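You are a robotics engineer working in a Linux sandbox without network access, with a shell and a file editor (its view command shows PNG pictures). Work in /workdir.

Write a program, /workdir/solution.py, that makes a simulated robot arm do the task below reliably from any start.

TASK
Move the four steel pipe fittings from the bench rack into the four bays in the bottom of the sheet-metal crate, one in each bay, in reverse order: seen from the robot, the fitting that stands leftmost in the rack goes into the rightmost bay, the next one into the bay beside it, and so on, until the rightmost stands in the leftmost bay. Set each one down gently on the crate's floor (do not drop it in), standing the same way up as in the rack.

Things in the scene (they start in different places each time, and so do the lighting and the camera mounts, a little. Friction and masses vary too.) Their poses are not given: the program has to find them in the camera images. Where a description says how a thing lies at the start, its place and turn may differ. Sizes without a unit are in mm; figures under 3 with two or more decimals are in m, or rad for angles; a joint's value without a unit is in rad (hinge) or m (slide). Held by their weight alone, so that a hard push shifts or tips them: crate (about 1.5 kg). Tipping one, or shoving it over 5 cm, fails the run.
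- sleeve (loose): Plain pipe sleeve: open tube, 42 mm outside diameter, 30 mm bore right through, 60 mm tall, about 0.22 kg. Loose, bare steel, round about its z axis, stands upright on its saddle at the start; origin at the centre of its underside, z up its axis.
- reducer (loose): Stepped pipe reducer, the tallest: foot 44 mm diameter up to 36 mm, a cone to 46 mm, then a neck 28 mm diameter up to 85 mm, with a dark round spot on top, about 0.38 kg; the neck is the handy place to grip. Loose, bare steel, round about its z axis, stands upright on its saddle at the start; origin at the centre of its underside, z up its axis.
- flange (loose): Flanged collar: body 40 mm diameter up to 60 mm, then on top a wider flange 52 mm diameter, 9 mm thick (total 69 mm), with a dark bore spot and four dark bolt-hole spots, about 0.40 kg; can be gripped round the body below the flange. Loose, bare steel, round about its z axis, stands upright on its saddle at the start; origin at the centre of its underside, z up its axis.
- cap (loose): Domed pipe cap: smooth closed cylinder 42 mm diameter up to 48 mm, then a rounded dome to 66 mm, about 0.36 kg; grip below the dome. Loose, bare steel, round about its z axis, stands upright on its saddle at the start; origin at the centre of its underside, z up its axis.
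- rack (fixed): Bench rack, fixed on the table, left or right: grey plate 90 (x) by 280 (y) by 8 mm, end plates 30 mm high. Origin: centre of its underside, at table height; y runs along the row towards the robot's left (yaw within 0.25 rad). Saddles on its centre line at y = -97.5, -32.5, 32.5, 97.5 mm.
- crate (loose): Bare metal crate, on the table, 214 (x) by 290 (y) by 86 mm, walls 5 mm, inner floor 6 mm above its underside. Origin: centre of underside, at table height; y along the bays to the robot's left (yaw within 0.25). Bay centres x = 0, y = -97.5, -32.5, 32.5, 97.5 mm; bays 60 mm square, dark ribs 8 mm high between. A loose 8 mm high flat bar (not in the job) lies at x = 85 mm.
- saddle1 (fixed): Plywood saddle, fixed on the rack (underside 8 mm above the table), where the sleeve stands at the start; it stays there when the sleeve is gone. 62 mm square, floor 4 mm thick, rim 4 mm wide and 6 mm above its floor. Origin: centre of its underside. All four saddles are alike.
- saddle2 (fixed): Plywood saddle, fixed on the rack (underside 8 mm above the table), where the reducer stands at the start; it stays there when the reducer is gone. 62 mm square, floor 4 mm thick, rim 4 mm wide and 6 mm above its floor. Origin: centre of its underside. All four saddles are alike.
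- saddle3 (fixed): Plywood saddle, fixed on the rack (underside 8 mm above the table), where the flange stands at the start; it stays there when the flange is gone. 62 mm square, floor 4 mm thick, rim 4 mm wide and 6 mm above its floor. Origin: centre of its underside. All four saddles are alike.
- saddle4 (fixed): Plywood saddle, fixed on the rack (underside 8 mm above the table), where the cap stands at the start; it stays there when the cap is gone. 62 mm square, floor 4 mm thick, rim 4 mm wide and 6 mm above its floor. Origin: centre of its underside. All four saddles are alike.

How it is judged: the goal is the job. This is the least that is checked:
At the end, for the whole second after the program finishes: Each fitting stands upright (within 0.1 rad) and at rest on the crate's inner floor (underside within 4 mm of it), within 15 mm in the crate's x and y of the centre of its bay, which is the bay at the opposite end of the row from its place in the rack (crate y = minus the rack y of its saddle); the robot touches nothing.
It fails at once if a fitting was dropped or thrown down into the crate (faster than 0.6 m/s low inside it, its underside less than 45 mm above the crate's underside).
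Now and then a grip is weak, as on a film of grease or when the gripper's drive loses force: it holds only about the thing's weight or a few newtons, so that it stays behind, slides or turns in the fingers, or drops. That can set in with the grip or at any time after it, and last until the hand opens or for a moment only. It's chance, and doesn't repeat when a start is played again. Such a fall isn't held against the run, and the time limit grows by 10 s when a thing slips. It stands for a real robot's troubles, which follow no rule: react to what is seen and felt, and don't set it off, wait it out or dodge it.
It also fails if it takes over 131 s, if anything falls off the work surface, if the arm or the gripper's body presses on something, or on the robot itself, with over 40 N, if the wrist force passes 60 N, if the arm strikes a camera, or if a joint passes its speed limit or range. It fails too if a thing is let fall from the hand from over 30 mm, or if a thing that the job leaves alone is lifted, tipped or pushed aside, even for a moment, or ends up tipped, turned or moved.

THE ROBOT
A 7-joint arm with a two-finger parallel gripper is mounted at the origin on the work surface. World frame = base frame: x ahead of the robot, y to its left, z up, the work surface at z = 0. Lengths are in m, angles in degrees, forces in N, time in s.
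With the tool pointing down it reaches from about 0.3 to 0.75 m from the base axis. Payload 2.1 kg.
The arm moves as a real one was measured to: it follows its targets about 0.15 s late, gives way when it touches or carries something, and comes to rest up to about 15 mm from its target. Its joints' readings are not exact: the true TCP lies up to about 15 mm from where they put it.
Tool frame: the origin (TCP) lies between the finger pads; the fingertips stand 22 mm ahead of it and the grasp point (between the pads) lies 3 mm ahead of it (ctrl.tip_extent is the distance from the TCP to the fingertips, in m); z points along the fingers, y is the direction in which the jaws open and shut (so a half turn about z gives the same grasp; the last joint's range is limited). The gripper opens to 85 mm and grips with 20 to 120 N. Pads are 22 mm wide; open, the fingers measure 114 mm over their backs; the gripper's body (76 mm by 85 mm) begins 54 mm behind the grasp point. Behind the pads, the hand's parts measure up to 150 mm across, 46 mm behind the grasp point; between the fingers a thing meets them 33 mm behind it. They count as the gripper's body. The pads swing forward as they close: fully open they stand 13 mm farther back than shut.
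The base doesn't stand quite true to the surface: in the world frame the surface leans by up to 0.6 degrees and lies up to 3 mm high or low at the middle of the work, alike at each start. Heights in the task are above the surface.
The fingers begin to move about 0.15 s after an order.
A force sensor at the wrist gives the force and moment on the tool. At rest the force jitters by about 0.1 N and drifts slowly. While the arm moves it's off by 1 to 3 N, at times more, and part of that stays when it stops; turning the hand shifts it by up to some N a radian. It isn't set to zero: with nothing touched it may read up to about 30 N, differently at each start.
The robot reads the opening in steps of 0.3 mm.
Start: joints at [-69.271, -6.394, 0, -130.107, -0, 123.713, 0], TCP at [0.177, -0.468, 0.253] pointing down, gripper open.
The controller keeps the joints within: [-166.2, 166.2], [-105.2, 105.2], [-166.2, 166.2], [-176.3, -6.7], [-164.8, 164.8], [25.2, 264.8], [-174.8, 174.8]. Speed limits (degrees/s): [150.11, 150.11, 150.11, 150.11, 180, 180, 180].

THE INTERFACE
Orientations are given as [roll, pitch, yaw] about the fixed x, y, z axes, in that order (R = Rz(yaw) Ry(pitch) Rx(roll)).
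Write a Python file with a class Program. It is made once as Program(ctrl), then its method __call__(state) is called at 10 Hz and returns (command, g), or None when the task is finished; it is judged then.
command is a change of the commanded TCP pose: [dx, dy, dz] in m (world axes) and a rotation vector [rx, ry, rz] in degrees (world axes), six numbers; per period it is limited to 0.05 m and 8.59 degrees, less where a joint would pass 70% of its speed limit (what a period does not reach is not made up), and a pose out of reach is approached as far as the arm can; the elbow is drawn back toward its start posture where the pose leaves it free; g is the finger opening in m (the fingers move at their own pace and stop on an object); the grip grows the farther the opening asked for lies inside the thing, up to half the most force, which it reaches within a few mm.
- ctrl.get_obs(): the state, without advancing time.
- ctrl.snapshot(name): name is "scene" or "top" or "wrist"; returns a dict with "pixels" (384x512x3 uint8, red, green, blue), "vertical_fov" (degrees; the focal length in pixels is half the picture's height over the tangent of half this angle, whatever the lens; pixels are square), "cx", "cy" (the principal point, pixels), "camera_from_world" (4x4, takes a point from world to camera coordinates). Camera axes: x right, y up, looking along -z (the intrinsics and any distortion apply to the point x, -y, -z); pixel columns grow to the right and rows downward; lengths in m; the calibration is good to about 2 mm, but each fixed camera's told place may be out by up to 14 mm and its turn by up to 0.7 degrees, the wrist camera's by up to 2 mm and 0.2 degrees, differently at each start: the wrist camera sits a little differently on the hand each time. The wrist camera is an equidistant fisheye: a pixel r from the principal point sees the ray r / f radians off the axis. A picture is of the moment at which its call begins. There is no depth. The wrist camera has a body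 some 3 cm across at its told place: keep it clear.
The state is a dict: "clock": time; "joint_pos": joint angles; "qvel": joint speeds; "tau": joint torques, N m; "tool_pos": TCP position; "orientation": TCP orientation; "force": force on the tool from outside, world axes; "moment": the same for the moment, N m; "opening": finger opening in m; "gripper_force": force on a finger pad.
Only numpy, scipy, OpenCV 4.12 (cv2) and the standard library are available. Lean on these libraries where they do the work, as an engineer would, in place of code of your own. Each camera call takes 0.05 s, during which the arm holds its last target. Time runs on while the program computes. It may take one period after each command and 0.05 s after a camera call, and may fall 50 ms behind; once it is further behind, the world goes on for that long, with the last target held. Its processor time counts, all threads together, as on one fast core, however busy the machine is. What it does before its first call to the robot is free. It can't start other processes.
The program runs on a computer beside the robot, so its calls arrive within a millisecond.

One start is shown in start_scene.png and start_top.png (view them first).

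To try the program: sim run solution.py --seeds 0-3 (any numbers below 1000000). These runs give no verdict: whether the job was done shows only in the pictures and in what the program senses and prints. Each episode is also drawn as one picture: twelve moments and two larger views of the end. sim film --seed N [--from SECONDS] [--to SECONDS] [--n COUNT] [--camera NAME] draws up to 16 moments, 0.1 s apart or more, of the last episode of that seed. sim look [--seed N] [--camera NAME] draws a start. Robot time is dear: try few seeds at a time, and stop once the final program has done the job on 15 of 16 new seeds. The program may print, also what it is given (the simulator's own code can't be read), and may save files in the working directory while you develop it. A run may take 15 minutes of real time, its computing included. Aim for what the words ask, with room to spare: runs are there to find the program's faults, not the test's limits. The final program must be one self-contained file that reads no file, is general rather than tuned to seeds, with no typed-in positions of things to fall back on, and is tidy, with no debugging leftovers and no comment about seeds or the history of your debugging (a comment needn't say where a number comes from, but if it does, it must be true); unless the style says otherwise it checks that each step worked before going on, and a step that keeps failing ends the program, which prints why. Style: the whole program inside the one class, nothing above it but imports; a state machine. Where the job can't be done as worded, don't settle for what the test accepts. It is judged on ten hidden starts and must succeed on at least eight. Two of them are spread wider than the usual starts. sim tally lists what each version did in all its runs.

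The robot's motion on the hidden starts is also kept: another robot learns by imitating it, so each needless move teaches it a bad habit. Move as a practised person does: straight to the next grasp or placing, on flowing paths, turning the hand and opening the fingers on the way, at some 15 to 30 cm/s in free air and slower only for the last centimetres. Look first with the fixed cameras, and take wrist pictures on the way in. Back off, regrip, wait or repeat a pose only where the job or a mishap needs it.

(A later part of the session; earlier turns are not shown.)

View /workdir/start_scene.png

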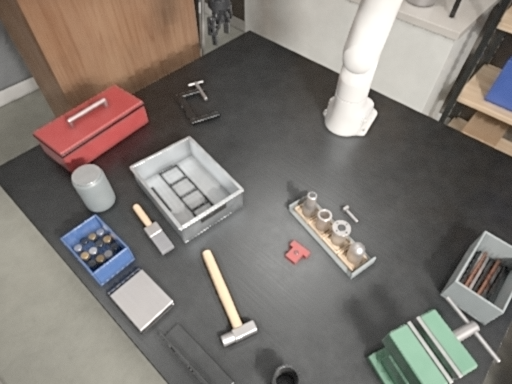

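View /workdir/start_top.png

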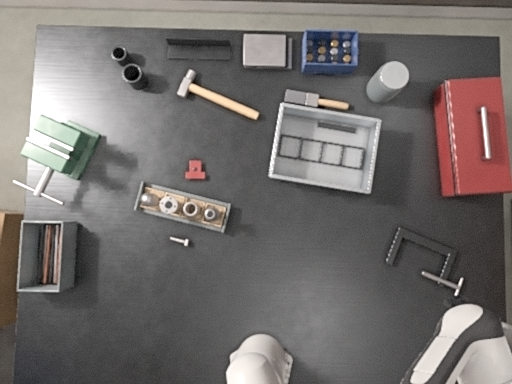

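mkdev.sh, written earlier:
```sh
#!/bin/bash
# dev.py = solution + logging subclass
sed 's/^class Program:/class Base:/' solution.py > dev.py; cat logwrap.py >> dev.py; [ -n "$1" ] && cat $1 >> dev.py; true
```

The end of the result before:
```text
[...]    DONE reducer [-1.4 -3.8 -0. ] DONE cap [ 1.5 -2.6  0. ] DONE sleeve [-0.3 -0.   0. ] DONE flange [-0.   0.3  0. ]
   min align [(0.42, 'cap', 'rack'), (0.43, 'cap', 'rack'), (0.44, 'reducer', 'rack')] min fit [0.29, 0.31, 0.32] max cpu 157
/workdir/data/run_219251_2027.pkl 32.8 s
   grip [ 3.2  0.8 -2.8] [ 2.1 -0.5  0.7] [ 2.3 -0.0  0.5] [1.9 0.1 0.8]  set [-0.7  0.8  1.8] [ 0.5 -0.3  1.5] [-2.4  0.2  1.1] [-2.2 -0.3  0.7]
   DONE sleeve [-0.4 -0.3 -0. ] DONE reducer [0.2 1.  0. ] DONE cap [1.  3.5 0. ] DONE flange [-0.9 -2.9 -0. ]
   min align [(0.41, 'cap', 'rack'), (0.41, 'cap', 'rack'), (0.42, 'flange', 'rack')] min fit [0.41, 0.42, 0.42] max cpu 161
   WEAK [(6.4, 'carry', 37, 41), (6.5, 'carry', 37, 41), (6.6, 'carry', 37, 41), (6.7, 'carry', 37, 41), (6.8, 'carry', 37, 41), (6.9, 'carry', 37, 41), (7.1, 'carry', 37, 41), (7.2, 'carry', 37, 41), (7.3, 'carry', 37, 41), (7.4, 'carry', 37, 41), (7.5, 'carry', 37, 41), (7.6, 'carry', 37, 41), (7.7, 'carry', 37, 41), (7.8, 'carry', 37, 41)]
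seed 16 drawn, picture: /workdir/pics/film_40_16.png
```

```bash
cd /workdir && wc -l solution.py && sed -n 1,330p solution.py
```

```bash
cd /workdir && sed -n 330,640p solution.py
```

```bash
cd /workdir && sed -n 640,1000p solution.py
```

```bash
cd /workdir && cat logwrap.py mkdev.sh go.sh show.py summ.py; ls; ls data pics | tail -60; sim tally
```

```text
929 solution.py
import itertools
from types import SimpleNamespace as Record

import cv2
import numpy as np
from scipy.ndimage import gaussian_filter1d
from scipy.optimize import linear_sum_assignment, minimize
from scipy.spatial.transform import Rotation


class Program:
    """Moves four pipe fittings from the rack into the crate's bays, in reverse order.

    A state machine. Each fitting goes through

        choose > approach > descend > grip > lift > carry > lower > touch > release > withdraw

    The top camera finds rack and crate roughly; wrist pictures taken on the way in place them, and
    the fitting, relative to the hand, which cancels the error of the arm's readings. A fitting that
    slips from the fingers is looked for (recover, inspect, search) and taken up again. If it has
    fallen over, it is first laid down and stood up on a free patch of the table.

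    A state is a method that runs once a period and returns the next state, or None to stay.
    Units are m, rad, N and s unless said otherwise.
    """

    UP = np.array([0.0, 0.0, 1.0])
    # Saddles along the rack, leftmost first: this order keeps the wrist camera's view open.
    ROW = (0.0975, 0.0325, -0.0325, -0.0975)
    # profile: (radius, height) corners; spot: radius of the dark spot on top; grip: grasp height.
    KINDS = {
        "sleeve": Record(profile=np.array([(21, 0), (21, 60)]) / 1000, spot=0.015, grip=0.036),
        "reducer": Record(profile=np.array([(22, 0), (22, 36), (14, 46), (14, 85)]) / 1000, spot=0.010, grip=0.069),
        "flange": Record(profile=np.array([(20, 0), (20, 60), (26, 60), (26, 69)]) / 1000, spot=0.012, grip=0.059),
        "cap": Record(profile=np.array([(21, 0), (21, 48), (19.4, 55), (15, 61), (8, 64.6), (1, 66)]) / 1000,
                      spot=0.0, grip=0.040),
    }
    SADDLE_FLOOR, CRATE_FLOOR = 0.012, 0.006
    CLEAR = 0.118               # travelling height of fingertips or load, above crate and fittings
    PAD = 0.003                 # from the TCP to the grasp point
    LEAN = np.pi / 4            # the hand's lean either way when it stands a fitting up
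    PERIOD, LAG = 0.1, 0.17
    SPEED, ACCEL, CREEP = 0.28, 0.6, 0.035
    CELL = 0.003                # grid of the coarse searches
    SEEN, LIKELY, SURE = 0.25, 0.38, 0.5    # outline scores needed where a fitting should, may or needn't be
    FAINT = 0.02                # brightness slope per pixel at which an edge counts half
    MAX_TRIES = 9               # attempts at one fitting
    PATIENCE = 100              # periods in one state

    def __init__(self, ctrl):
        cv2.setNumThreads(1)
        self.ctrl = ctrl
        self.state, self.ticks = self.survey, 0
        self.ref = None                     # where the hand should be: x, y, z, yaw, lean
        self.plan = np.zeros((0, 5))        # its changes in the periods to come
        self.idle = 0                       # periods since it last made a real move
        self.bias = np.zeros(3)             # added to it against friction and sag
        self.opening = 0.085
        self.last_look = -np.inf
        self.evidence = np.zeros((4, 4))    # for each saddle, how much it has looked like each kind
        self.job = None

    def __call__(self, obs):
        self.obs = obs
        self.tcp, self.force = np.array(obs["tool_pos"]), np.array(obs["force"])
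        if self.ref is None:
            self.home = np.r_[self.tcp, np.radians(obs["orientation"][2]), 0.0]
            self.ref = self.home.copy()
            self.sent = Rotation.from_euler("xyz", obs["orientation"], degrees=True)
            self.history = [(obs["clock"], self.tcp)]
        while self.state != self.ended:
            following = self.state()
            self.ticks += 1
            if following is None and self.ticks > self.PATIENCE:
                following = self.give_up(f"the step '{self.state.__name__}' does not come to an end")
            if following is None:
                return self.command(), self.opening
            self.state, self.ticks = following, 0
        return None

    # ---------------------------------------------------------------- states: the job

    def survey(self):
        self.first_view = self.look("top")
        self.rack, self.crate = (self.locate(self.first_view, name, (0.53, 0.0), (0.27, 0.50), np.arange(-0.4, 0.41, 0.05))
                                 for name in ("rack", "crate"))
        if min(self.rack.score, self.crate.score) < 0.4:
            return self.give_up("the top camera shows no rack or no crate") if self.ticks >= 3 else None
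        self.rack.surveyed, self.crate.surveyed = self.rack.pos, self.crate.pos
        self.table = Record(name="table", pos=np.zeros(3), R=np.eye(3))
        self.fittings = [Record(y=y, kind=None, frame=self.rack, local=np.array([0, y, self.SADDLE_FLOOR]), axis=self.UP,
                                moved=False, done=False, tries=0) for y in self.ROW]
        return self.choose

    def choose(self):
        if self.job is None or self.job.done:
            self.job = next((f for f in self.fittings if not f.done), None)
        if self.job is None:
            return self.finish
        self.job.tries += 1
        if self.job.tries > self.MAX_TRIES:
            return self.give_up(f"the {self.job.kind} is still not in its bay after {self.MAX_TRIES} tries")
        self.seen, self.grasp = False, self.plan_grasp()
        return self.approach

    def approach(self):
        """Travel to above the fitting, turning and opening the hand and looking on the way in."""
        job = self.job
        if self.ticks and self.away(self.base(job)) < 0.14 and self.look_due():
            self.sight_job()
            if job.done:
                return self.choose
        if self.grasp is None:
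            if self.seen or self.ticks > 3:
                return self.give_up(f"there is no room for the fingers round the {job.kind}")
            return None
        goal = self.grasp_position()
        self.steer(goal, self.hover() + (0.0 if self.rack.locked else 0.02), self.grasp.yaw, self.grasp.lean)
        if self.ticks > 3:
            self.opening = self.grasp.opening
        if self.seen and len(self.plan) <= 4:
            return self.descend
        if self.idle > 8:
            if job.kind is None:
                return self.give_up("the wrist camera does not find the rack")
            self.suspects, self.searched = [self.middle(job)], False
            return self.inspect

    def descend(self):
        if self.ticks == 0:
            self.unloaded = self.force
        if np.linalg.norm(self.force - self.unloaded) > 15:
            self.halt()
            self.suspects, self.searched = [self.middle(self.job)], False
            return self.recover
        if self.tcp[2] - self.grasp_position()[2] > 0.04 and self.look_due():
            self.sight_job()
        if self.grasp is None or np.linalg.norm((self.grasp_position() - self.aim()[:3])[:2]) > 0.015:
            return self.approach
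        goal = self.grasp_position()
        self.opening = self.grasp.opening
        self.steer(goal, goal[2], speed=0.16)
        if not len(self.plan) and (np.linalg.norm(self.tcp - goal) < 0.004 or self.idle > 6):
            return self.grip

    def grip(self):
        """Close the fingers, and check that what they hold has the fitting's width."""
        job, grasp = self.job, self.grasp
        self.opening = grasp.width - 0.015
        holding = abs(self.obs["opening"] - grasp.width) < 0.005
        if holding and (self.obs["gripper_force"] > 45 or self.ticks > 7):
            hand = self.attitude(grasp.yaw, grasp.lean).as_matrix()
            base, axis = (self.base(job) - self.tcp) @ hand * (1, 0, 1), job.axis @ hand * (1, 0, 1)
            self.held = Record(base=base, axis=axis / np.linalg.norm(axis), slid=False)
            self.origin = Record(frame=job.frame, local=job.local, axis=job.axis, yaw=grasp.yaw, lean=grasp.lean)
            self.target = self.destination()
            self.rack.settled = job.moved = True
            if self.is_weak():
                self.target = self.origin
                return self.release
            return self.lift if self.target else self.give_up(f"there is no free place to stand the {job.kind} up")
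        if self.ticks > 9:
            self.suspects, self.searched = [self.middle(job)], False
            return self.recover

    def lift(self):
        if self.ticks == 0:
            self.seen = False
        if self.is_lost():
            return self.lose()
        if self.ticks > 1 and self.is_weak():
            self.halt()
            self.target = self.origin
            return self.lower
        self.steer(z=self.carry_height(), speed=0.22)
        if len(self.plan) <= 4:
            return self.carry

    def carry(self):
        """Travel to above the target, watching the load and looking at the crate on the way in."""
        if self.is_lost():
            return self.lose()
        near = self.away(self.set_down_position()) < 0.14
        if self.look_due(0.22 if near else 0.6):
            self.sight_load(near)
        if self.is_weak():
            if np.linalg.norm(self.ref[:2] - self.base(self.origin)[:2]) < min(0.06, self.away(self.base(self.target))):
                if self.target is not self.origin:
                    self.halt()
                self.target = self.origin
        self.steer(self.set_down_position(), self.carry_height(), self.target.yaw, self.target.lean)
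        if (self.seen or self.target is self.origin or self.target.frame is self.table) and len(self.plan) <= 4:
            return self.lower
        if self.idle > 15:
            return self.give_up("the wrist camera does not find the crate")

    def lower(self):
        """Come down to a centimetre above the floor, ready for an early touch."""
        if self.ticks == 0:
            self.loaded = []
        if self.is_lost():
            return self.lose()
        if self.ticks > 2 and self.is_touching(7.0):
            return self.land()
        self.loaded.append(self.force[2])
        if self.tcp[2] - self.set_down_position()[2] > 0.06 and self.look_due():
            self.sight_load(True)
        goal = self.set_down_position()
        self.steer(goal, min(goal[2] + 0.011, self.ref[2]), speed=0.18)
        if len(self.plan) <= 1 and self.tcp[2] < goal[2] + 0.04:
            return self.touch

    def touch(self):
        """Creep down until the floor is felt, or a weak grip has let the hand slide past it."""
        if self.is_lost():
            return self.lose()
        if self.is_touching(4.5) or self.tcp[2] < self.set_down_position()[2] - 0.009:
            return self.land()
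        self.plan = np.array([[0, 0, -self.CREEP * self.PERIOD, 0, 0]])

    def release(self):
        job = self.job
        if self.ticks == 0:
            self.steer(z=max(self.ref[2], self.tcp[2] - 0.005))
            self.opening = self.grasp.opening if self.target is self.origin else min(self.grasp.width + 0.033, 0.085)
        if self.obs["opening"] > self.grasp.width + 0.006:
            job.frame, job.local, job.axis = self.target.frame, self.target.local, self.target.axis
            return self.regrip if self.target is self.origin else self.withdraw

    def withdraw(self):
        """Rise from the fitting and check, on the way, that it stands in its bay."""
        self.steer(z=self.hover(), speed=0.22)
        if len(self.plan) <= 3:
            if self.job.frame is self.crate:
                self.sight_job()
            elif self.job.axis[2] < 0.5:
                self.suspects, self.searched = [self.middle(self.job)], False
                return self.inspect
            return self.choose

    def finish(self):
        if self.idle > 2:
            print("All four fittings stand in their bays.")
            return self.ended

    def give_up(self, why):
        print(f"Stopped: {why}.")
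        return self.ended

    def ended(self):
        """The last state: the program returns None."""

    # ---------------------------------------------------------------- states: mishaps

    def regrip(self):
        """Take a fresh hold of a fitting that was put back, if it still is between the fingers."""
        if self.ticks < 2:
            return None
        self.job.tries += 1
        self.seen = False
        self.sight_job()
        return self.descend if self.seen and self.grasp else self.withdraw

    def recover(self):
        """Open the empty hand and rise clear."""
        self.opening = self.grasp.opening
        if self.ticks >= 1:
            self.steer(z=max(self.hover(), self.ref[2]), speed=0.22)
            if len(self.plan) <= 3:
                return self.inspect if self.suspects else self.choose

    def inspect(self):
        """Look with the wrist camera for the fitting, in any attitude, round the next likely place."""
        if not self.suspects:
            return self.give_up(f"the {self.job.kind} is nowhere to be seen") if self.searched else self.search
        place = self.suspects[0] * min(1.0, 0.74 / np.hypot(*self.suspects[0][:2]))
        self.opening = 0.085
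        self.steer(place, self.hover() + 0.03, self.yaw(self.crate) - np.pi / 2, 0.0)
        if self.idle > 3:
            found = self.find_job(self.suspects.pop(0))
            return self.choose if found else self.inspect

    def search(self):
        """Clear the top camera's view and list the places that have changed since the start."""
        self.steer(self.home, *self.home[2:])
        if self.idle > 2:
            self.suspects, self.searched = self.changes(self.look("top")), True
            return self.inspect

    def is_lost(self):
        return self.obs["opening"] < self.grasp.width - 0.008

    def is_weak(self):
        """Whether the grip is failing, while there are tries left for a fresh one."""
        return (self.obs["gripper_force"] < 45 or self.held.slid) and self.job.tries < self.MAX_TRIES - 2

    def is_touching(self, threshold):
        return self.force[2] - np.median(self.loaded[-8:] or self.force[2]) > threshold

    def land(self):
        self.halt()
        if self.tcp[2] - self.set_down_position()[2] > 0.04 and self.target is not self.origin:
            return self.give_up(f"something is in the way where the {self.job.kind} should go")
        return self.release

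    def lose(self):
        """The fingers have closed on nothing: work out where to look, and what the fall may have hit."""
        print(f"The {self.job.kind} slipped from the fingers.")
        self.halt()
        job = self.job
        self.suspects, self.searched = [], False
        if self.away(self.base(job)) > 0.025:
            self.suspects = [self.tcp * (1, 1, 0)]
            for other in self.fittings:
                other.done &= self.away(self.base(other)) > 0.09
        return self.recover

    # ---------------------------------------------------------------- grasps and targets

    def plan_grasp(self):
        """The handiest hold on the current fitting that leaves the hand room, or None."""
        job = self.job
        shape = self.KINDS[job.kind or "flange"]
        base, lying = self.base(job), job.axis[2] < 0.7
        handy = np.arctan2(base[1], base[0]) - np.pi / 3

        def hold(height, yaw, lean=0.0, spare=0.033):
            along = np.interp(height + np.linspace(-0.01, 0.01, 5), *shape.profile.T[::-1])
            yaw = handy + (yaw - handy + np.pi / 2) % np.pi - np.pi / 2 if job.moved else yaw
            lean *= np.sign(job.axis[:2] @ (np.cos(yaw), np.sin(yaw)))
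```

```text
            lean *= np.sign(job.axis[:2] @ (np.cos(yaw), np.sin(yaw)))
            return Record(height=height, yaw=yaw, lean=lean, width=2 * along.max(), opening=min(2 * along.max() + spare, 0.085))

        square = self.yaw(self.crate if job.frame is self.table else job.frame) - np.pi / 2
        if not job.moved:
            return hold(shape.grip, square)
        if not lying:
            holds = [hold(shape.grip, square + turn, spare=spare) for spare in (0.033, 0.016)
                     for turn in sorted(np.radians(np.arange(-75, 91, 15)), key=abs)]
        else:
            heading = np.arctan2(job.axis[1], job.axis[0])
            patch = self.free_patch()
            if patch and np.linalg.norm(base - patch.pos) < 0.08 and abs(np.cos(heading - patch.yaw)) > 0.75:
                return hold(shape.grip, heading, self.LEAN)
            length = shape.profile[-1, 1]
            heights = sorted(np.arange(0.012, length - 0.008, 0.006), key=lambda h: abs(h - 0.42 * length))
            holds = [hold(height, heading, spare=spare) for spare in (0.028, 0.014) for height in heights]
        obstacles = self.obstacles()
        room = [min(self.clearance(h, obstacles), 0.006) for h in holds]
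        return holds[np.argmax(room)] if max(room) > 0 else None

    def grasp_position(self, grasp=None):
        """TCP position for a hold; on a lying fitting it keeps the fingertips off floor and ribs."""
        grasp, job = grasp or self.grasp, self.job
        point = self.base(job) + job.axis * grasp.height
        point[2] = max(point[2], self.support(point)[1] + (0.027 if job.frame is self.table else 0.031))
        return point - self.attitude(grasp.yaw, grasp.lean).apply([0, 0, self.PAD])

    def obstacles(self):
        """Points along the upper edges of the crate, the rack's end plates and the other fittings."""
        corners = np.array([(1, 1), (1, -1), (-1, -1), (-1, 1), (1, 1)])
        parts = []
        for frame, half, top in ((self.crate, (0.112, 0.15), 0.086), (self.crate, (0.102, 0.14), 0.086)):
            for a, b in itertools.pairwise(corners * half):
                parts.append(self.place(frame, np.linspace((*a, top), (*b, top), 60)))
        for y in (-0.138, 0.138):
            parts.append(self.place(self.rack, np.linspace((-0.045, y, 0.03), (0.045, y, 0.03), 20)))
        for kind, base, axis in self.others():
            parts += [base + axis * height + self.circle(axis) * radius for radius, height in self.KINDS[kind].profile]
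        return np.vstack(parts)

    def clearance(self, grasp, obstacles):
        """Least gap to the obstacles of the hand, taken as three boxes, on its way down to a hold."""
        x, y, z = ((obstacles - self.grasp_position(grasp)) @ self.turn(grasp.yaw)).T
        boxes = ((0.011, grasp.opening / 2 + 0.015, -self.ctrl.tip_extent), (0.02, grasp.opening / 7 + 0.063, 0.025),
                 (0.038, 0.043, 0.051))
        return min(np.max([np.abs(x) - a, np.abs(y) - b, bottom - z], 0).min() for a, b, bottom in boxes)

    def destination(self):
        """Where the load goes: to its bay if it hangs upright, else to the free patch to be righted."""
        angle = np.arctan2(self.held.axis[0], -self.held.axis[2])
        if abs(angle) < 0.3:
            return Record(frame=self.crate, local=self.bay(self.job), axis=self.UP, lean=0.0,
                          yaw=self.yaw(self.crate) - np.pi / 2)
        patch = self.free_patch()
        if patch is None:
            return None
        if abs(angle) < self.LEAN + 0.2:
            return Record(frame=self.table, local=patch.pos - self.table.pos, axis=self.UP, yaw=patch.yaw, lean=-angle)
        profile = self.KINDS[self.job.kind].profile
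        axis = np.sign(angle) * self.turn(patch.yaw)[:, 0]
        return Record(frame=self.table, local=patch.pos - self.table.pos + self.UP * profile[:, 0].max() - axis * profile[-1, 1] / 2,
                      axis=axis, yaw=patch.yaw, lean=np.sign(angle) * np.pi / 2 - angle)

    def set_down_position(self):
        if self.target.frame is self.crate and self.target is not self.origin:
            self.target.yaw = self.yaw(self.crate) - np.pi / 2
        return self.base(self.target) - self.attitude(self.target.yaw, self.target.lean).apply(self.held.base)

    def hover(self):
        return self.table.pos[2] + self.CLEAR + self.ctrl.tip_extent

    def carry_height(self):
        return self.table.pos[2] + self.CLEAR + max(np.linalg.norm(self.held.base), 0.035)

    # ---------------------------------------------------------------- motion

    @staticmethod
    def attitude(yaw, lean):
        """The hand pointing down, leant about the axis of its jaws and turned about the vertical."""
        return Rotation.from_euler("xyz", [np.pi, lean, yaw])

    def aim(self):
        return self.ref + self.plan.sum(0)

    def steer(self, xy=None, z=None, yaw=None, lean=None, speed=SPEED):
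        """Lay a smooth move over those already planned, so that together they end at the goal."""
        goal = [*((None, None) if xy is None else xy[:2]), z, yaw, lean]
        change = np.array([0.0 if g is None else g - a for g, a in zip(goal, self.aim())])
        length = max(np.linalg.norm(change[:3]), 0.25 * abs(change[3]), 0.35 * abs(change[4]))
        if length < 0.001:
            return
        speed = min(speed, np.sqrt(length * self.ACCEL))
        ramp = speed / self.ACCEL
        count = max(2, int(np.ceil((length / speed + ramp) / self.PERIOD)))
        t = (np.arange(count) + 0.5) * self.PERIOD
        pace = np.minimum(np.minimum(t, t[::-1]), ramp)
        self.plan = np.pad(self.plan, ((0, max(0, count - len(self.plan))), (0, 0)))
        self.plan[:count] += np.outer(pace / pace.sum(), change)
        self.idle = 0

    def halt(self):
        """Drop the planned moves, easing off over one period."""
        self.plan = self.plan[:1] * (0.5, 0.5, 0.0, 0.5, 0.5)

    def away(self, point):
        return np.linalg.norm(self.tcp[:2] - point[:2])

    def command(self):
        """The next step of the plan, plus a slow correction for the arm's shortfall from its target."""
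        times, targets = zip(*self.history)
        expected = np.array([np.interp(self.obs["clock"] - self.LAG, times, p) for p in np.transpose(targets)])
        behind = targets[-1] - expected
        if self.state not in (self.grip, self.release) and not (self.state == self.lift and self.ticks < 4):
            # Part of the shortfall in motion goes by itself when the arm stops.
            share = 0.5 if np.linalg.norm(behind) > 0.009 else 1.0
            gain = 0.3 / (1 + (behind / (0.02, 0.02, 0.012)) ** 2)
            self.bias = np.clip(self.bias + gain * (share * (expected - self.tcp) - self.bias), -0.015, 0.015)
        self.idle = 0 if len(self.plan) > 2 else self.idle + 1
        self.ref, self.plan = self.ref + self.plan[:1].sum(0), self.plan[1:]
        target, attitude = self.ref[:3] + self.bias, self.attitude(*self.ref[3:])
        turn, self.sent = (attitude * self.sent.inv()).as_rotvec(degrees=True), attitude
        now = self.ctrl.get_obs()["clock"]
        self.history = self.history[-6:] + [(now, targets[-1]), (now + 0.99 * self.PERIOD, target)]
        return np.r_[target - targets[-1], turn]

    # ---------------------------------------------------------------- where things are

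    @staticmethod
    def turn(yaw):
        return Rotation.from_rotvec([0, 0, yaw]).as_matrix()

    @staticmethod
    def yaw(frame):
        return np.arctan2(frame.R[1, 0], frame.R[0, 0])

    @staticmethod
    def place(frame, local):
        return frame.pos + np.asarray(local) @ frame.R.T

    def base(self, thing):
        return self.place(thing.frame, thing.local)

    def middle(self, fitting):
        return self.base(fitting) + fitting.axis * self.KINDS[fitting.kind].profile[-1, 1] / 2

    def bay(self, fitting):
        return np.array([0, -fitting.y, self.CRATE_FLOOR])

    def others(self):
        return [(f.kind, self.base(f), f.axis) for f in self.fittings if f is not self.job and f.kind]

    def support(self, point):
        """What lies under a point, and the height of its floor there."""
        for frame, half, floor in ((self.crate, (0.107, 0.145), self.CRATE_FLOOR), (self.rack, (0.04, 0.135), self.SADDLE_FLOOR)):
            local = (point - frame.pos) @ frame.R
            if (np.abs(local[:2]) < half).all():
                return frame, self.place(frame, (*local[:2], floor))[2]
        return self.table, self.table.pos[2]

    def look_due(self, interval=0.22):
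        return self.obs["clock"] - self.last_look > interval

    def sight_frame(self, view, frame, in_front):
        """Update the pose of the rack or the crate from a wrist picture; tells whether that worked."""
        fit = self.fit_frame(view, frame, in_front) if frame.settled else None
        if fit is None or fit.score < 0.23:
            # Saddles and bays repeat every 65 mm, so the search leans towards the expected place.
            centre = frame.surveyed if frame is self.rack and not frame.settled else frame.pos
            reach = (0.054, 0.054) if centre is frame.surveyed else (0.039, 0.027)
            guess = self.locate(view, frame.name, centre[:2], reach, [self.yaw(frame)], pull=30.0)
            if guess.score < 0.25:
                return False
            guess.pos[2] = frame.pos[2]
            fit = self.fit_frame(view, guess, in_front)
            if fit is None or fit.score < 0.23:
                return False
        frame.pos, frame.R, frame.locked = fit.pos, fit.R, True
        frame.settled |= frame is self.crate
        view.known.append(self.frame_model(view, frame, inner=True))
        if not self.crate.locked:
            self.crate.pos = self.crate.surveyed + self.rack.pos - self.rack.surveyed
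        self.table.pos = self.UP * (self.rack.pos[2] + self.crate.pos[2]) / 2
        return True

    def sight_job(self):
        """Look for the current fitting where it is expected; one that stands in its bay is done."""
        view, job = self.look("wrist"), self.job
        if job.frame is not self.table:
            own = [(job.kind, self.base(job), job.axis)] if job.kind else []
            if not self.sight_frame(view, job.frame, self.others() + own) and not job.moved:
                return
        if not job.moved:
            self.identify(view)
        expected = self.base(job) if job.moved else self.place(self.rack, (0, job.y, self.SADDLE_FLOOR))
        outline = self.fitting_model(view, job.kind, expected, job.axis)
        model = self.visible(view, outline, self.others())
        if len(model) > 0.7 * len(outline):
            shift, score = self.align(view, model, 0.008)
            if score > self.SEEN:
                job.local, self.seen = (expected + shift - job.frame.pos) @ job.frame.R, True
                job.done = job.frame is self.crate and job.axis[2] > 0.995 and np.abs(job.local - self.bay(job))[:2].max() < 0.011
        if self.state == self.approach or not job.moved:
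            self.grasp = self.plan_grasp()

    def identify(self, view):
        """Tell the kinds on the rack apart by the dark spots on their tops; the cap has none."""
        for evidence, fitting in zip(self.evidence, self.fittings):
            base = self.place(self.rack, (0, fitting.y, self.SADDLE_FLOOR))
            spots = [self.visible(view, self.top_model(kind, base, self.UP)) for kind in self.KINDS if kind != "cap"]
            if not fitting.moved and min(map(len, spots)) >= 56:
                evidence += [self.align(view, spot, 0.009)[1] for spot in spots] + [0.42]
        for fitting, k in zip(self.fittings, linear_sum_assignment(self.evidence, maximize=True)[1]):
            fitting.kind = list(self.KINDS)[k]

    def sight_load(self, near):
        """See whether the load has slid or turned in the fingers and, when near it, where the crate is."""
        view, held, kind = self.look("wrist"), self.held, self.job.kind
        slides = np.outer(np.arange(0, 0.04, 0.001), view.hand[:, 2])
        shifts = (slides[:, None] + self.spread(0.002, 0.001) @ view.hand.T).reshape(-1, 3)
        still = np.abs(shifts @ view.hand[:, 2]) < 0.0045
        best = None
        for angle in (0.0, -0.2, 0.2, -0.4, 0.4):
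            swing = Rotation.from_rotvec([0, angle, 0])
            base, axis = swing.apply(held.base), swing.apply(held.axis)
            model = self.visible(view, self.fitting_model(view, kind, view.tcp + view.hand @ base, view.hand @ axis))
            scores = self.scores(view, model, shifts) if len(model) > 20 else np.zeros(len(shifts))
            if best is None:
                if scores[still].max() > self.SURE:
                    break
                best = max(scores[still].max() + 0.15, self.LIKELY)
            if scores.max() > best:
                best = scores.max()
                self.held = Record(base=base + shifts[scores.argmax()] @ view.hand * (1, 0, 1), axis=axis, slid=True)
        if self.held is not held and self.state == self.carry and self.target is not self.origin:
            self.target = self.destination() or self.target
        if near and self.target.frame is self.crate:
            load = (kind, view.tcp + view.hand @ self.held.base, view.hand @ self.held.axis)
            self.seen |= self.sight_frame(view, self.crate, self.others() + [load])

    def find_job(self, place):
        """Search a wrist picture round a place for the current fitting, standing or lying."""
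        view, job = self.look("wrist"), self.job
        for frame in (self.rack, self.crate):
            if self.away(frame.pos) < 0.3 and not self.sight_frame(view, frame, self.others()):
                view.known.append(self.frame_model(view, frame, inner=True))
        profile, others = self.KINDS[job.kind].profile, self.others()

        def resting(xy, axis):
            axis = axis / np.linalg.norm(axis)
            lowest = np.min(profile[:, 1] * axis[2] - profile[:, 0] * np.hypot(*axis[:2]))
            return np.r_[xy - axis[:2] * profile[-1, 1] / 2, self.support(np.r_[xy, 0])[1] - lowest], axis

        def misfit(x, axis):
            outline = self.fitting_model(view, job.kind, *resting(x[:2], axis + self.square_to(axis)[:, :2] @ x[2:] / 0.03))
            model = self.visible(view, outline)
            if len(model) < 0.7 * len(outline) or np.abs(x[2:]).max() > 0.012:
                return 0.0
            return -self.scores(view, model, np.zeros((1, 3)))[0] + np.linalg.norm(x[2:]) * (axis[2] > 0.5) * 4

        taken = np.array([base + axis * 0.03 for _, base, axis in others])[:, :2]
        shifts, rough, wood = self.spread(0.03, self.CELL), [], np.median(view.image[..., 1]) + 0.12
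        axes = [self.UP] + [self.turn(a)[:, 0] for a in np.radians(np.arange(0, 180 if job.kind == "sleeve" else 360, 12))]
        for tile, axis in itertools.product(place[:2] + self.spread(0.06, 0.06)[:, :2], axes):
            base, _ = resting(tile, axis)
            scores = self.scores(view, self.fitting_model(view, job.kind, base, axis)[::2], shifts, 1.5)
            if axis is not self.UP:
                back = base + np.outer(np.linspace(0.2, 0.8, 5) * profile[-1, 1], axis) + self.UP * profile[0, 0]
                scores *= self.sample(view, self.project(view, back + shifts[:, None]))[..., 1].mean(1) < wood
            scores *= (np.linalg.norm((tile + shifts[:, :2])[:, None] - taken, axis=2) > 0.035).all(1)
            rough.append((scores.max(), tile + shifts[scores.argmax(), :2], axis))
        rough.sort(key=lambda r: -r[0])
        upright = next(r for r in rough if r[2] is self.UP)
        score, xy, axis = next(r for r in rough if r[2] is not self.UP)
        fits = []
        for _, xy, axis in [r for r in rough[:3] if r is not upright] + [upright, (score, xy, -axis)]:
            start = np.r_[xy, 0, 0]
            fits.append((minimize(misfit, start, (axis,), "Nelder-Mead", options=dict(
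                initial_simplex=start + np.eye(5, 4) * 0.003, maxfev=70)), axis))
        best, axis = min(fits, key=lambda f: f[0].fun)
        if -best.fun < (self.LIKELY if self.searched else self.SURE):
            return False
        base, job.axis = resting(best.x[:2], axis + self.square_to(axis)[:, :2] @ best.x[2:] / 0.03)
        job.frame, job.moved = self.support(np.r_[best.x[:2], 0])[0], True
        job.local = (base - job.frame.pos) @ job.frame.R
        return True

    def ground(self):
        """A grid over the arm's reach, and where its points were in the top camera's first picture."""
        points = self.spread(0.75, 0.004)
        points = points[points[:, 0] > 0].reshape(-1, 375, 3) + self.UP * 0.02
        return points, self.project(self.first_view, points - self.rack.pos + self.rack.surveyed)

    def changes(self, view):
        """Up to three places, not those of the other fittings, that look different than at the start."""
        points, uv = self.ground()
        light, warm = cv2.split(self.sample(view, uv))
        change = light - self.sample(self.first_view, uv)[..., 0]
        change = np.abs(cv2.medianBlur(change - np.median(change), 5)) * (warm < np.median(warm) + 0.1)
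        change = cv2.GaussianBlur(change, (0, 0), 3)
        change *= (np.abs(np.hypot(points[..., 0], points[..., 1]) - 0.54) < 0.24) & (points[..., 0] > 0.25)
        places = []
        for _, base, _ in self.others():
            change[np.linalg.norm(points - base, axis=2) < 0.05] = 0
        while len(places) < 3 and change.max() > 0.05:
            places.append(points.reshape(-1, 3)[change.argmax()])
            change[np.linalg.norm(points - places[-1], axis=2) < 0.08] = 0
        return places

    def free_patch(self):
        """A bare strip of table near the crate, square to the arm, on which the hand can lean either way."""
```

```text
        """A bare strip of table near the crate, square to the arm, on which the hand can lean either way."""
        points, uv = self.ground()
        light = cv2.GaussianBlur(self.sample(self.first_view, uv)[..., 0], (0, 0), 0.6)
        bare = cv2.morphologyEx(light, cv2.MORPH_GRADIENT, np.ones((3, 3))) < 0.14
        room = cv2.distanceTransform(np.uint8(bare), cv2.DIST_L2, 3) * 0.004
        best = None
        for radius, bearing in itertools.product(np.arange(0.36, 0.6, 0.03), np.arange(-1.0, 1.3, 0.1)):
            pos, yaw = self.turn(bearing)[:, 0] * radius, bearing - np.pi / 2
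            strip = pos + np.outer(np.linspace(-0.12, 0.12, 7), self.turn(yaw)[:, 0])
            cells = np.clip(np.int32((strip - points[0, 0])[:, :2] / 0.004), 0, np.array(room.shape) - 1)
            least = room[cells[:, 0], cells[:, 1]].min()
            merit = min(least, 0.12) - 0.05 * np.linalg.norm(pos - self.crate.surveyed)
            if least > 0.07 and (best is None or merit > best.merit):
                best = Record(pos=pos + self.table.pos, yaw=yaw, merit=merit)
        return best

    # ---------------------------------------------------------------- pictures

    def look(self, name):
        obs = self.ctrl.get_obs()
        self.last_look = obs["clock"]
        return self.make_view(name, self.ctrl.snapshot(name), obs)

    def make_view(self, name, shot, obs):
        """A picture as two channels, log brightness and warmth of colour, with its camera and the hand's pose."""
        rgb = cv2.GaussianBlur(shot["pixels"].astype(np.float32), (0, 0), 0.6)
        grey = cv2.cvtColor(rgb, cv2.COLOR_RGB2GRAY) + 25
        T = np.asarray(shot["camera_from_world"])
        return Record(
            image=cv2.merge([np.log(grey), (rgb[..., 0] - rgb[..., 2]) / grey]), wrist=name == "wrist",
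            R=T[:3, :3] * [[1], [-1], [-1]], eye=-T[:3, :3].T @ T[:3, 3], centre=np.array([shot["cx"], shot["cy"]]),
            focal=len(rgb) / 2 / np.tan(np.radians(shot["vertical_fov"]) / 2), tcp=np.array(obs["tool_pos"]),
            hand=Rotation.from_euler("xyz", obs["orientation"], degrees=True).as_matrix(), opening=obs["opening"], fields={}, known=[])

    @staticmethod
    def project(view, points):
        q = (points - view.eye) @ view.R.T
        r = np.hypot(q[..., 0], q[..., 1]) + 1e-9
        scale = np.arctan2(r, q[..., 2]) / r if view.wrist else 1 / q[..., 2]
        return q[..., :2] * view.focal * scale[..., None] + view.centre

    def linearise(self, view, model):
        """Pixels of a model's points, their derivatives by the world's axes, and the edges' outward normals."""
        points, outward, along = model[:, :3], model[:, 3:6], model[:, 6:9]
        uv = self.project(view, points)
        jacobian = np.moveaxis(self.project(view, points + 1e-4 * np.eye(3)[:, None]) - uv, 0, 2) * 1e4
        normal = np.einsum("nij,nj->ni", jacobian, along)[:, ::-1] * (1, -1)
        normal *= np.where(np.einsum("ni,nij,nj->n", normal, jacobian, outward) < 0, -1, 1)[:, None]
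        return uv, jacobian, normal / np.linalg.norm(normal, axis=1, keepdims=True)

    @staticmethod
    def sample(view, uv):
        return cv2.remap(view.image, np.float32(uv), None, cv2.INTER_LINEAR, borderMode=cv2.BORDER_REPLICATE)

    def in_sight(self, view, points):
        """Which points are inside the picture and not behind the gripper."""
        uv = self.project(view, points)
        seen = ((uv > 5) & (uv < np.array(view.image.shape[1::-1]) - 5)).all(-1)
        if view.wrist:
            eye, ray = (view.eye - view.tcp) @ view.hand, (points - view.eye) @ view.hand
            for x in (-0.014, 0.012):
                t = (x - eye[0]) / np.maximum(ray[..., 0], 1e-6)
                y, z = eye[1] + t * ray[..., 1], eye[2] + t * ray[..., 2]
                seen &= ~((t < 1) & ((z < -0.052) | ((z < 0.024) & (np.abs(y) > view.opening / 2 - 0.002))))
        return seen

    def visible(self, view, model, in_front=()):
        """The edges of a model that are in sight and not behind one of the given fittings."""
        points = model[:, :3]
        seen = self.in_sight(view, points)
        for kind, base, axis in in_front:
            if self.in_sight(view, base + np.outer((0.0, 0.03, 0.06), axis)).any():
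                mask, middle, facing = self.silhouette(view, kind, base, axis)
                rays, distance = (points - view.eye) @ facing, np.linalg.norm(middle - view.eye)
                u, v = np.clip(rays[:, :2] / rays[:, 2:] * distance / 0.0005 + 128, 0, 255).astype(int).T
                seen &= (cv2.dilate(mask, np.ones((7, 7)))[v, u] == 0) | (rays[:, 2] < distance)
        return model[seen]

    # ---------------------------------------------------------------- rack and crate in pictures

    @staticmethod
    def templates(name, x, y):
        """The rack or the crate seen from above, as layers of (height, cue, weights)."""
        x, y = np.abs(x), np.abs(y)
        from_joint = np.abs((y + 0.0325) % 0.065 - 0.0325)
        if name == "rack":
            out = np.maximum(x - 0.031, y - 0.1285)
            rims = (out < 0) & ((out > -0.007) | (from_joint < 0.005))
            no_wood = 0.7 * (np.abs(out - 0.007) < 0.004) + ((x < 0.031) & (np.abs(y - 0.16) < 0.026))
            end_plates = 2 * np.sign(0.1405 - y) * ((x < 0.045) & (np.abs(y - 0.1405) < 0.0065))
            return [(0.017, "wood", rims - no_wood), (0.030, "bright", end_plates)]
        ribs = (x < 0.035) & (y < 0.1325) & ((x > 0.03) | (from_joint < 0.0025))
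        out = np.maximum(x - 0.112, y - 0.150)
        return [(0.010, "dark", 1.0 * ribs), (0.086, "bright", -0.5 * np.sign(out) * (np.abs(out) < 0.006))]

    def locate(self, view, name, centre, reach, yaws, pull=0.0):
        """Rough pose of the rack or the crate, by template matching on the picture laid flat."""
        half, span = np.array([50, 62]), np.round(np.divide(reach, self.CELL)).astype(int)
        local, offsets, ground = (np.moveaxis(np.mgrid[-i:i + 1, -j:j + 1], 0, -1) * self.CELL
                                  for i, j in (half, span, half + span))
        cues = {}
        for z, cue, _ in self.templates(name, 0.0, 0.0):
            points = np.dstack([ground + centre, np.full(ground.shape[:2], z)])
            light, warm = cv2.split(self.sample(view, self.project(view, points)))
            if cue == "wood":
                image = np.clip((warm - np.median(warm) - 0.05) / 0.15, 0, 1) * (warm < 0.6) - 0.3
            else:
                image = np.tanh((light - cv2.GaussianBlur(light, (0, 0), 3)) * (6 if cue == "bright" else -6))
            cues[cue] = np.float32(image * self.in_sight(view, points))
        best = Record(score=-np.inf)
        for yaw in yaws:
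            layers = [(cues[cue], cv2.GaussianBlur(np.float32(weights), (0, 0), 0.7))
                      for _, cue, weights in self.templates(name, *np.moveaxis(local @ self.turn(yaw)[:2, :2], -1, 0))]
            match = sum(cv2.matchTemplate(*layer, cv2.TM_CCORR) for layer in layers)
            match = match / sum(weights.clip(0).sum() for _, weights in layers) - pull * (offsets ** 2).sum(2)
            if match.max() > best.score:
                best = Record(name=name, pos=np.r_[centre + offsets.reshape(-1, 2)[match.argmax()], 0], R=self.turn(yaw),
                              score=match.max(), locked=False, settled=False)
        return best

    @staticmethod
    def edges(points, outward, facing, light=0.0, warm=0.0, either=0.0):
        """Rows of an edge model: point, outward and lengthwise direction, and whether the inside
        is lighter, warmer or just different. The edges lie in a plane square to `facing`."""
        return np.hstack(np.broadcast_arrays(points, outward, np.cross(outward, facing), [light, warm, either]))

    def frame_model(self, view, frame, inner=False):
        eye = (view.eye - frame.pos) @ frame.R
        parts = []

        def face(axis, sign, at, half, foot, top, **contrast):
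            """The outline of an upright face: its foot where the face is seen, else its top."""
            points = np.zeros((int(half / 0.003), 3))
            points[:, axis], points[:, 1 - axis] = at, np.linspace(-half, half, len(points))
            points[:, 2] = foot if sign * (eye[axis] - at) > 0 else top
            if frame.name == "crate" and top < 0.08:
                at_rim = points + (eye - points) * (0.086 - points[:, 2:]) / (eye[2] - points[:, 2:])
                points = points[(np.abs(at_rim[:, :2]) < (0.098, 0.136)).all(1)]
            parts.append(self.edges(self.place(frame, points), sign * frame.R[:, axis], self.UP, **contrast))

        for s in (-1, 1):
            if frame.name == "rack":
                face(0, s, s * 0.0318, 0.127, 0.008, 0.018, warm=1.5)           # saddles
                face(1, s, s * 0.1293, 0.029, 0.008, 0.018, warm=1.5)
                for y in (-0.065, 0, 0.065):
                    face(1, s, y - s * 0.0013, 0.029, 0.018, 0.018, light=1)
                for y in self.ROW:
                    face(1, s, y + s * 0.027, 0.025, 0.018, 0.018, light=-1)
                if inner:
                    face(0, s, s * 0.027, 0.127, 0.018, 0.018)
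                    face(0, s, s * 0.027, 0.127, 0.012, 0.012)
                    for y in self.ROW:
                        face(1, s, y + s * 0.027, 0.027, 0.012, 0.012)
                face(0, s, s * 0.045, 0.130, 0.0, 0.008, either=0.7)            # plate
                face(1, s, s * 0.140, 0.043, 0.0, 0.030, either=0.7)            # end plate
            else:
                face(0, s, s * 0.112, 0.140, 0.080, 0.086, light=1)             # lip round the rim
                face(1, s, s * 0.150, 0.100, 0.080, 0.086, light=1)
                face(1, -s, s * 0.140, 0.095, 0.086, 0.086, light=0.7)
                if inner:
                    for z in (0.006, 0.086):
                        face(0, -s, s * 0.102, 0.140, z, z)
                    face(1, -s, s * 0.140, 0.102, 0.006, 0.006)
                for x in (-0.0325, 0.0325):                                     # ribs
                    face(0, s, x + s * 0.0018, 0.125, 0.006, 0.014, light=-1)
                for y in np.arange(-2, 3) * 0.065:
                    face(1, s, y + s * 0.0022, 0.026, 0.006, 0.014, light=-1)
        return np.vstack(parts)

    def fit_frame(self, view, frame, in_front):
        """Pull a model's edges onto those in the picture, by reweighted least squares near the given pose."""
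        spread = np.r_[(0.005, 0.005, 0.003) if frame.locked else (0.015, 0.015, 0.01), 0.015, 0.015, 0.03]
        fit = Record(name=frame.name, pos=frame.pos, R=frame.R)
        for reach, scan in ((24, 0.016), (16, 0.010), (3, 0.0)):
            model = self.visible(view, self.frame_model(view, fit), in_front)
            if len(model) < 50:
                return None
            points, pivot, (light, warm, either) = model[:, :3], model[:, :3].mean(0), model[:, 9:].T
            uv, jacobian, normal = self.linearise(view, model)
            slope = np.einsum("ni,nij->nj", normal, jacobian)
            A = np.hstack([slope, np.cross(points - pivot, slope)]) * spread
            prior = np.r_[self.place(frame, (pivot - fit.pos) @ fit.R) - pivot, np.cross(fit.R[:, 2], self.UP)[:2],
                          self.yaw(frame) - self.yaw(fit)] / spread
            offsets = np.arange(-reach - 1, reach + 1.1, 0.5)
            values = self.sample(view, uv + offsets[:, None, None] * normal)
            lighter, warmer = np.moveaxis(values[:-4] - values[4:], -1, 0)
            sharp = np.maximum(light * lighter + warm * warmer + either * np.hypot(lighter, 1.5 * warmer), 1e-4)
            offsets, strength, each = offsets[2:-2], sharp / (sharp + 0.15), np.arange(len(model))
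            x, trust = np.zeros(6), len(model) / 40
            for side in fit.R.T[:2]:
                trials = x + np.outer(np.arange(-scan, scan + 1e-4, 0.0005), np.r_[side, 0, 0, 0] / spread)
                rows = np.clip(np.round(2 * (trials @ A.T + reach)), 0, len(offsets) - 1).astype(int)
                merit = gaussian_filter1d(strength[rows, each].sum(1), 1.0) - 0.1 * trust * ((trials - prior) ** 2).sum(1)
                x = trials[merit.argmax()]
            for width in (3, 3, 2, 1.5, 1.5):
                nearness = np.exp(-0.5 * ((offsets[:, None] - A @ x) / width) ** 2)
                peak = (sharp * nearness).argmax(0).clip(2, len(offsets) - 3)
                window = peak + np.arange(-2, 3)[:, None]
                found = np.average(offsets[window], 0, sharp[window, each] ** 3)
                for _ in range(2):
                    weighted = A.T * strength[peak, each] / (1 + (2 * (found - A @ x) / width) ** 2)
                    x = np.linalg.solve(weighted @ A + trust * np.eye(6), weighted @ found + trust * prior)
            fit.score = np.mean(strength[peak, each] * np.exp(-0.5 * (found - A @ x) ** 2))
            turn = Rotation.from_rotvec((x * spread)[3:]).as_matrix()
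            fit.pos, fit.R = pivot + (x * spread)[:3] + turn @ (fit.pos - pivot), turn @ fit.R
        return fit

    # ---------------------------------------------------------------- fittings in pictures

    @staticmethod
    def square_to(axis):
        """Three perpendicular unit columns, the last along the axis."""
        z = axis / np.linalg.norm(axis)
        x = np.cross(np.eye(3)[np.abs(z).argmin()], z)
        x /= np.linalg.norm(x)
        return np.array([x, np.cross(z, x), z]).T

    def circle(self, axis):
        angles = np.arange(32) * np.pi / 16
        return np.array([np.cos(angles), np.sin(angles)]).T @ self.square_to(axis)[:, :2].T

    @staticmethod
    def spread(reach, step):
        """A square grid of level offsets."""
        line = np.arange(-int(reach / step + 1e-6), int(reach / step + 1e-6) + 1) * step
        return np.stack(np.meshgrid(line, line, [0.0], indexing="ij"), -1).reshape(-1, 3)

    def silhouette(self, view, kind, base, axis):
        """A fitting's mask on a 0.5 mm grid through its middle that faces the camera."""
        radius, height = self.KINDS[kind].profile.T[..., None, None]
        middle = base + axis * height.max() / 2
        facing = self.square_to(middle - view.eye)
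        rings = (base - view.eye + self.circle(axis) * radius + axis * height) @ facing
        cells = rings[..., :2] / rings[..., 2:] * np.linalg.norm(middle - view.eye) / 0.0005 + 128
        mask = np.zeros((256, 256), np.uint8)
        for pair in itertools.pairwise(np.int32(np.round(cells * 16))):
            cv2.fillConvexPoly(mask, cv2.convexHull(np.vstack(pair)), 1, shift=4)
        return mask, middle, facing

    def top_model(self, kind, base, axis):
        """The rim of a fitting's top and the dark spot on it."""
        shape, circle = self.KINDS[kind], self.circle(axis)
        radius, height = shape.profile[-1]
        return np.vstack([self.edges(base + axis * height + circle * radius, circle, axis, either=1),
                          self.edges(base + axis * height + circle * shape.spot, circle, axis, light=-1)])

    def fitting_model(self, view, kind, base, axis):
        """A fitting's outline and, if its top faces the camera, the rim and the spot of that."""
        mask, middle, facing = self.silhouette(view, kind, base, axis)
        outline = cv2.findContours(mask, cv2.RETR_EXTERNAL, cv2.CHAIN_APPROX_NONE)[0][0][:, 0] - 128.0
        along = (np.roll(outline, -4, 0) - np.roll(outline, 4, 0))[::6]
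        across = along[:, ::-1] * (-1, 1) / np.linalg.norm(along, axis=1, keepdims=True)
        model = self.edges(middle + outline[::6] * 0.0005 @ facing[:, :2].T, across @ facing[:, :2].T, facing[:, 2], either=1)
        if self.KINDS[kind].spot and axis @ facing[:, 2] < -0.4:
            return np.vstack([model, self.top_model(kind, base, axis)])
        return model

    def edge_field(self, view, blur):
        """For each pixel, the direction of the edge there, without and with its sign; faint edges count
        less, and those of the rack and the crate not at all."""
        if blur not in view.fields:
            gx, gy = (cv2.Sobel(view.image, cv2.CV_32F, *order, scale=1 / 8) for order in ((1, 0), (0, 1)))
            xx, yy, xy = (cv2.transform(a * b, np.array([[1.0, 2.0]])) for a, b in ((gx, gx), (gy, gy), (gx, gy)))
            power = xx + yy + self.FAINT ** 2
            field = cv2.merge([(xx - yy) / power, 2 * xy / power, gx[..., 0] / np.sqrt(power), gy[..., 0] / np.sqrt(power)])
            for model in view.known:
                _, _, normal = self.linearise(view, model)
                ends = self.project(view, model[:, None, :3] + model[:, None, 6:9] * [[-0.0035], [0.0035]])
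                for upright in (False, True):
                    mask = np.zeros(field.shape[:2], np.uint8)
                    cv2.polylines(mask, list(np.int32(ends[(np.abs(normal[:, 0]) > 0.7) == upright].round())), False, 1, 5)
                    field[(mask > 0) & (field[..., 0] * (1 if upright else -1) > 1.5 * np.abs(field[..., 1]))] = 0
            view.fields[blur] = cv2.GaussianBlur(field, (0, 0), blur)
        return view.fields[blur]

    def scores(self, view, model, shifts, blur=0.7):
        """How well a model's edges run along those in the picture, from -1 to 1, for each shift."""
        uv, jacobian, normal = self.linearise(view, model)
        angle, light, either = np.arctan2(normal[:, 1], normal[:, 0]), model[:, 9], model[:, 11]
        wanted = np.c_[either * np.cos(2 * angle), either * np.sin(2 * angle), -light * np.cos(angle), -light * np.sin(angle)]
        moved = np.float32(uv + np.tensordot(shifts, jacobian, (1, 2)))
        found = cv2.remap(self.edge_field(view, blur), moved, None, cv2.INTER_LINEAR)
        return found.reshape(len(shifts), -1) @ np.float32(wanted).ravel() / len(model)

    def align(self, view, model, reach):
        """The level shift that fits a model best to the picture, and its score."""
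        shifts = self.spread(reach, 0.001)
        shifts = shifts[self.scores(view, model, shifts).argmax()] + self.spread(0.001, 0.00033)
        scores = self.scores(view, model, shifts)
        return shifts[scores.argmax()], scores.max()
```

```text


import pickle, time, traceback, os, sys
np.set_printoptions(precision=1, suppress=True, linewidth=200)
class Program(Base):
    def __init__(s, ctrl):
        super().__init__(ctrl); s.L=[]; s.P=[]; s.N=[]; s.tag=None; s.inload=None
    def note(s, *a):
        s.N.append((s.obs['clock'], ' '.join(str(x) for x in a)))
    def make_view(s, name, shot, obs):
        v=super().make_view(name, shot, obs)
        s.P.append(dict(name=name, shot=shot, obs=obs, state=s.state.__name__, models=[], kind=getattr(s.job,'kind',None))); v.rec=s.P[-1]; s.V=v
        return v
    def fit_frame(s, view, frame, others):
        f=super().fit_frame(view, frame, others)
        if f is None: s.note('fit none')
        else:
            s.note('fit', f.name, f.pos*1e3, Rotation.from_matrix(f.R).as_euler('xyz',degrees=True), '%.2f'%f.score)
            view.rec['frame']=dict(vars(f))
        return f
    def locate(s, *a, **k):
        f=super().locate(*a, **k); s.note('locate', f.name, f.pos*1e3, '%.2f'%f.score); return f
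    def align(s, view, model, reach):
        r=super().align(view, model, reach)
        if not getattr(s,'inid',0):
            s.note('align', s.job.kind, s.job.frame.name, s.state.__name__, r[0]*1e3, '%.2f'%r[1], len(model)); view.rec['models'].append(model[:,:3]+r[0])
        return r
    def scores(s, view, model, shifts, *a):
        r=super().scores(view, model, shifts, *a)
        if s.inload is not None: s.inload.append('%.2f/%.2f@%s'%(r[:125].max(), r.max(), shifts[r.argmax()]@view.hand*1e3))
        return r
    def sight_load(s, near):
        s.inload=[]; h=s.held; super().sight_load(near); s.note('load', s.job.kind, 'SLID' if s.held is not h else '', *s.inload); s.inload=None
        v=s.V; v.rec['models'].append(s.fitting_model(v,s.job.kind,v.tcp+v.hand@s.held.base,v.hand@s.held.axis)[:,:3])
    def find_job(s, place):
        r=super().find_job(place); j=s.job; s.note('FIND', r, place*1e3, j.frame.name, s.base(j)*1e3, j.axis*100)
        if r: s.V.rec['models'].append(s.fitting_model(s.V,j.kind,s.base(j),j.axis)[:,:3])
        return r
    def changes(s, v):
        r=super().changes(v); s.note('CHANGES', np.array(r)*1e3); return r
    def identify(s, *a):
        e=s.evidence.copy(); s.inid=1; r=super().identify(*a); s.inid=0; s.note('ident', ((s.evidence-e)*100).astype(int).tolist(), [f.kind for f in s.fittings]); return r
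    def __call__(s, obs):
        t=time.process_time(); was=getattr(s.job,'done',0); j=s.job
        try: r=super().__call__(obs)
        except Exception: traceback.print_exc(file=sys.stdout); r=None
        if j is not None and j.done and not was: s.note('DONE', j.kind, (j.local-s.bay(j))*1e3)
        s.L.append(dict(obs=obs, state=s.state.__name__, ref=s.ref.copy(), bias=s.bias.copy(), g=s.opening, cpu=time.process_time()-t, cmd=r,
            zexp=s.set_down_position()[2] if getattr(s,'target',None) else np.nan, grasp=dict(vars(s.grasp)) if getattr(s,'grasp',None) else None))
        if s.tag is None: s.tag='%04d'%(int(s.P[0]['shot']['pixels'][::8,::8].mean()*1000+abs(s.P[0]['shot']['camera_from_world'][0,3])*1e6)%10000)
        if r is None or 129<obs['clock']<129.15: s.save()
        return r
    def save(s):
        n='/workdir/data/run_%d_%s.pkl'%(time.time()%1e6,s.tag)
        pickle.dump((s.L,s.P if len(s.P)<105 else s.P[:1]+[r for r in s.P[1:] if r['state'] not in ('carry','lower')][-100:],s.N),open(n,'wb')); print('log',n)
#!/bin/bash
# dev.py = solution + logging subclass
sed 's/^class Program:/class Base:/' solution.py > dev.py; cat logwrap.py >> dev.py; [ -n "$1" ] && cat $1 >> dev.py; true
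#!/bin/bash
sim run dev.py --seeds $1 | tee /tmp/out.txt | grep -v "drawn\|printed"; python3 summ.py $(grep -o '/workdir/data/run_[0-9_]*.pkl' /tmp/out.txt); grep drawn /tmp/out.txt | tail -1
import pickle,sys,numpy as np
np.set_printoptions(precision=1,suppress=True,linewidth=220,floatmode='fixed')
L,P,N=pickle.load(open(sys.argv[1],'rb'));a,b=[float(x) for x in sys.argv[2:4]] if len(sys.argv)>3 else (0,999)
for l in L:
    o=l['obs'];t=o['clock']
    if not a<=t<=b:continue
    print('%5.2f %-8s'%(t,l['state'][:8]),o['tool_pos']*1e3,'e',(o['tool_pos']-l['ref'][:3])*1e3,'r',np.array([(o['orientation'][0])%360-180,o['orientation'][1]]),'F',o['force'],'M',o['moment'][:2]*10,'%.1f %.0f'%(o['opening']*1e3,o['gripper_force']),'%.0fms'%(l['cpu']*1e3) if l['cpu']>.02 else '')
    for tt,s in N:
        if tt==t:print('        ',s)
import pickle,sys,numpy as np,itertools
np.set_printoptions(precision=1,suppress=True,linewidth=220,floatmode='fixed')
for f in sys.argv[1:]:
    L,P,N=pickle.load(open(f,'rb'));print(f,'%.1f s'%L[-1]['obs']['clock'])
    seq=[(k,list(g)[0]['obs']['clock']) for k,g in itertools.groupby(L,lambda l:l['state'])]
    if len(seq)!=38:print('  ',' '.join('%s@%.1f'%(k[:5],t) for k,t in seq))
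    weak=[];ge=[];re=[]
    for i in range(2,len(L)):
        a,b=L[i-1],L[i];o=b['obs']
        if a['state']=='grip' and b['state']=='lift':ge.append((a['obs']['tool_pos']-a['ref'][:3])*1e3)
        if a['state']!=b['state']=='release':re.append(np.r_[(o['tool_pos']-a['ref'][:3])[:2],o['tool_pos'][2]-b['zexp']]*1e3)
        if a['state'] in('lift','carry','lower','touch') and b['state']!='release' and o['gripper_force']<45:weak.append((round(o['clock'],1),a['state'],int(o['gripper_force']),round(o['opening']*1e3)))
    print('   grip',*ge,' set',*re)
    print('  ',*[n for t,n in N if n[:4]=='DONE'])
    for t,n in N:
        if n[:4] in('FIND','CHAN','DROP') or 'SLID' in n:print('   %.1f'%t,n[:230])
    al=[(float(n.split(']')[1].split()[0]),n.split()[1],n.split()[2]) for t,n in N if n[:5]=='align']
    print('   min align',sorted(al)[:3],'min fit',sorted(float(n.split()[-1]) for t,n in N if n[:3]=='fit' and n!='fit none')[:3],'max cpu %.0f'%(1e3*max(l['cpu'] for l in L[1:])))
    if weak:print('   WEAK',weak[:14])
coarse.py
data
dev.py
dv.py
ex1.py
ex2.py
ex3.py
fv.py
go.sh
ident.py
ident2.py
kin.py
lag.py
logwrap.py
mkdev.sh
old1.py
ov.py
per.py
per2.py
pics
probe0.py
probe1.py
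rv.py
show.py
solution.py
start_scene.png
start_top.png
summ.py
t1.py
t10.py
t11.py
t12.py
t2.py
t3.py
t4.py
t5.py
t6.py
t7.py
t8.py
t9.py
v.py
v1.py
v2.py
run_217853_5621.pkl
run_217918_0016.pkl
run_217986_8505.pkl
run_218257_8505.pkl
run_218368_1340.pkl
run_218865_3778.pkl
run_219105_0272.pkl
run_219105_3868.pkl
run_219113_6966.pkl
run_219181_5943.pkl
run_219251_2027.pkl
run_219298_6827.pkl
start_000.pkl
start_001.pkl
start_002.pkl
start_003.pkl
start_004.pkl
start_005.pkl
start_006.pkl
start_007.pkl
start_008.pkl
start_009.pkl
start_010.pkl
start_011.pkl
start_012.pkl
start_013.pkl
start_014.pkl
start_015.pkl

pics:
all_scene.png
all_top.png
film_19_0.png
film_19_1.png
film_19_2.png
film_21_0.png
film_21_1.png
film_25_2.png
film_25_3.png
film_25_4.png
film_25_5.png
film_27_6.png
film_27_7.png
film_31_5.png
film_31_6.png
film_31_7.png
film_31_8.png
film_34_10.png
film_34_5.png
film_34_9.png
film_40_11.png
film_40_12.png
film_40_13.png
film_40_14.png
film_40_15.png
film_40_16.png
look_1.png
look_2.png
z.png
z2.png
version 1, probe0.py: 16 runs, on seeds 0-15; peak wrist force 0 N, highest fall 0 mm, largest shift of a thing to be left alone 0 mm
version 2, probe1.py: 3 runs, on seeds 0-2; peak wrist force 3 N, highest fall 0 mm, largest shift of a thing to be left alone 0 mm
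version 3, dev.py: 2 runs, on seeds 0-1; peak wrist force 16 N, highest fall 0 mm, largest shift of a thing to be left alone 0 mm
version 4, dev.py: 4 runs, on seeds 2-5; peak wrist force 11 N, highest fall 0 mm, largest shift of a thing to be left alone 0 mm
version 5, dev.py: 2 runs, on seeds 6-7; peak wrist force 9 N, highest fall 82 mm, largest shift of a thing to be left alone 3 mm
version 6, dev.py: 4 runs, on seeds 5-8; peak wrist force 9 N, highest fall 0 mm, largest shift of a thing to be left alone 0 mm
version 7, dev.py: 3 runs, on seeds 5,9-10; peak wrist force 10 N, highest fall 88 mm, largest shift of a thing to be left alone 27 mm
version 8, dev.py: 6 runs, on seeds 11-16; peak wrist force 11 N, highest fall 0 mm, largest shift of a thing to be left alone 0 mm
The program as it stands hasn't run.
```

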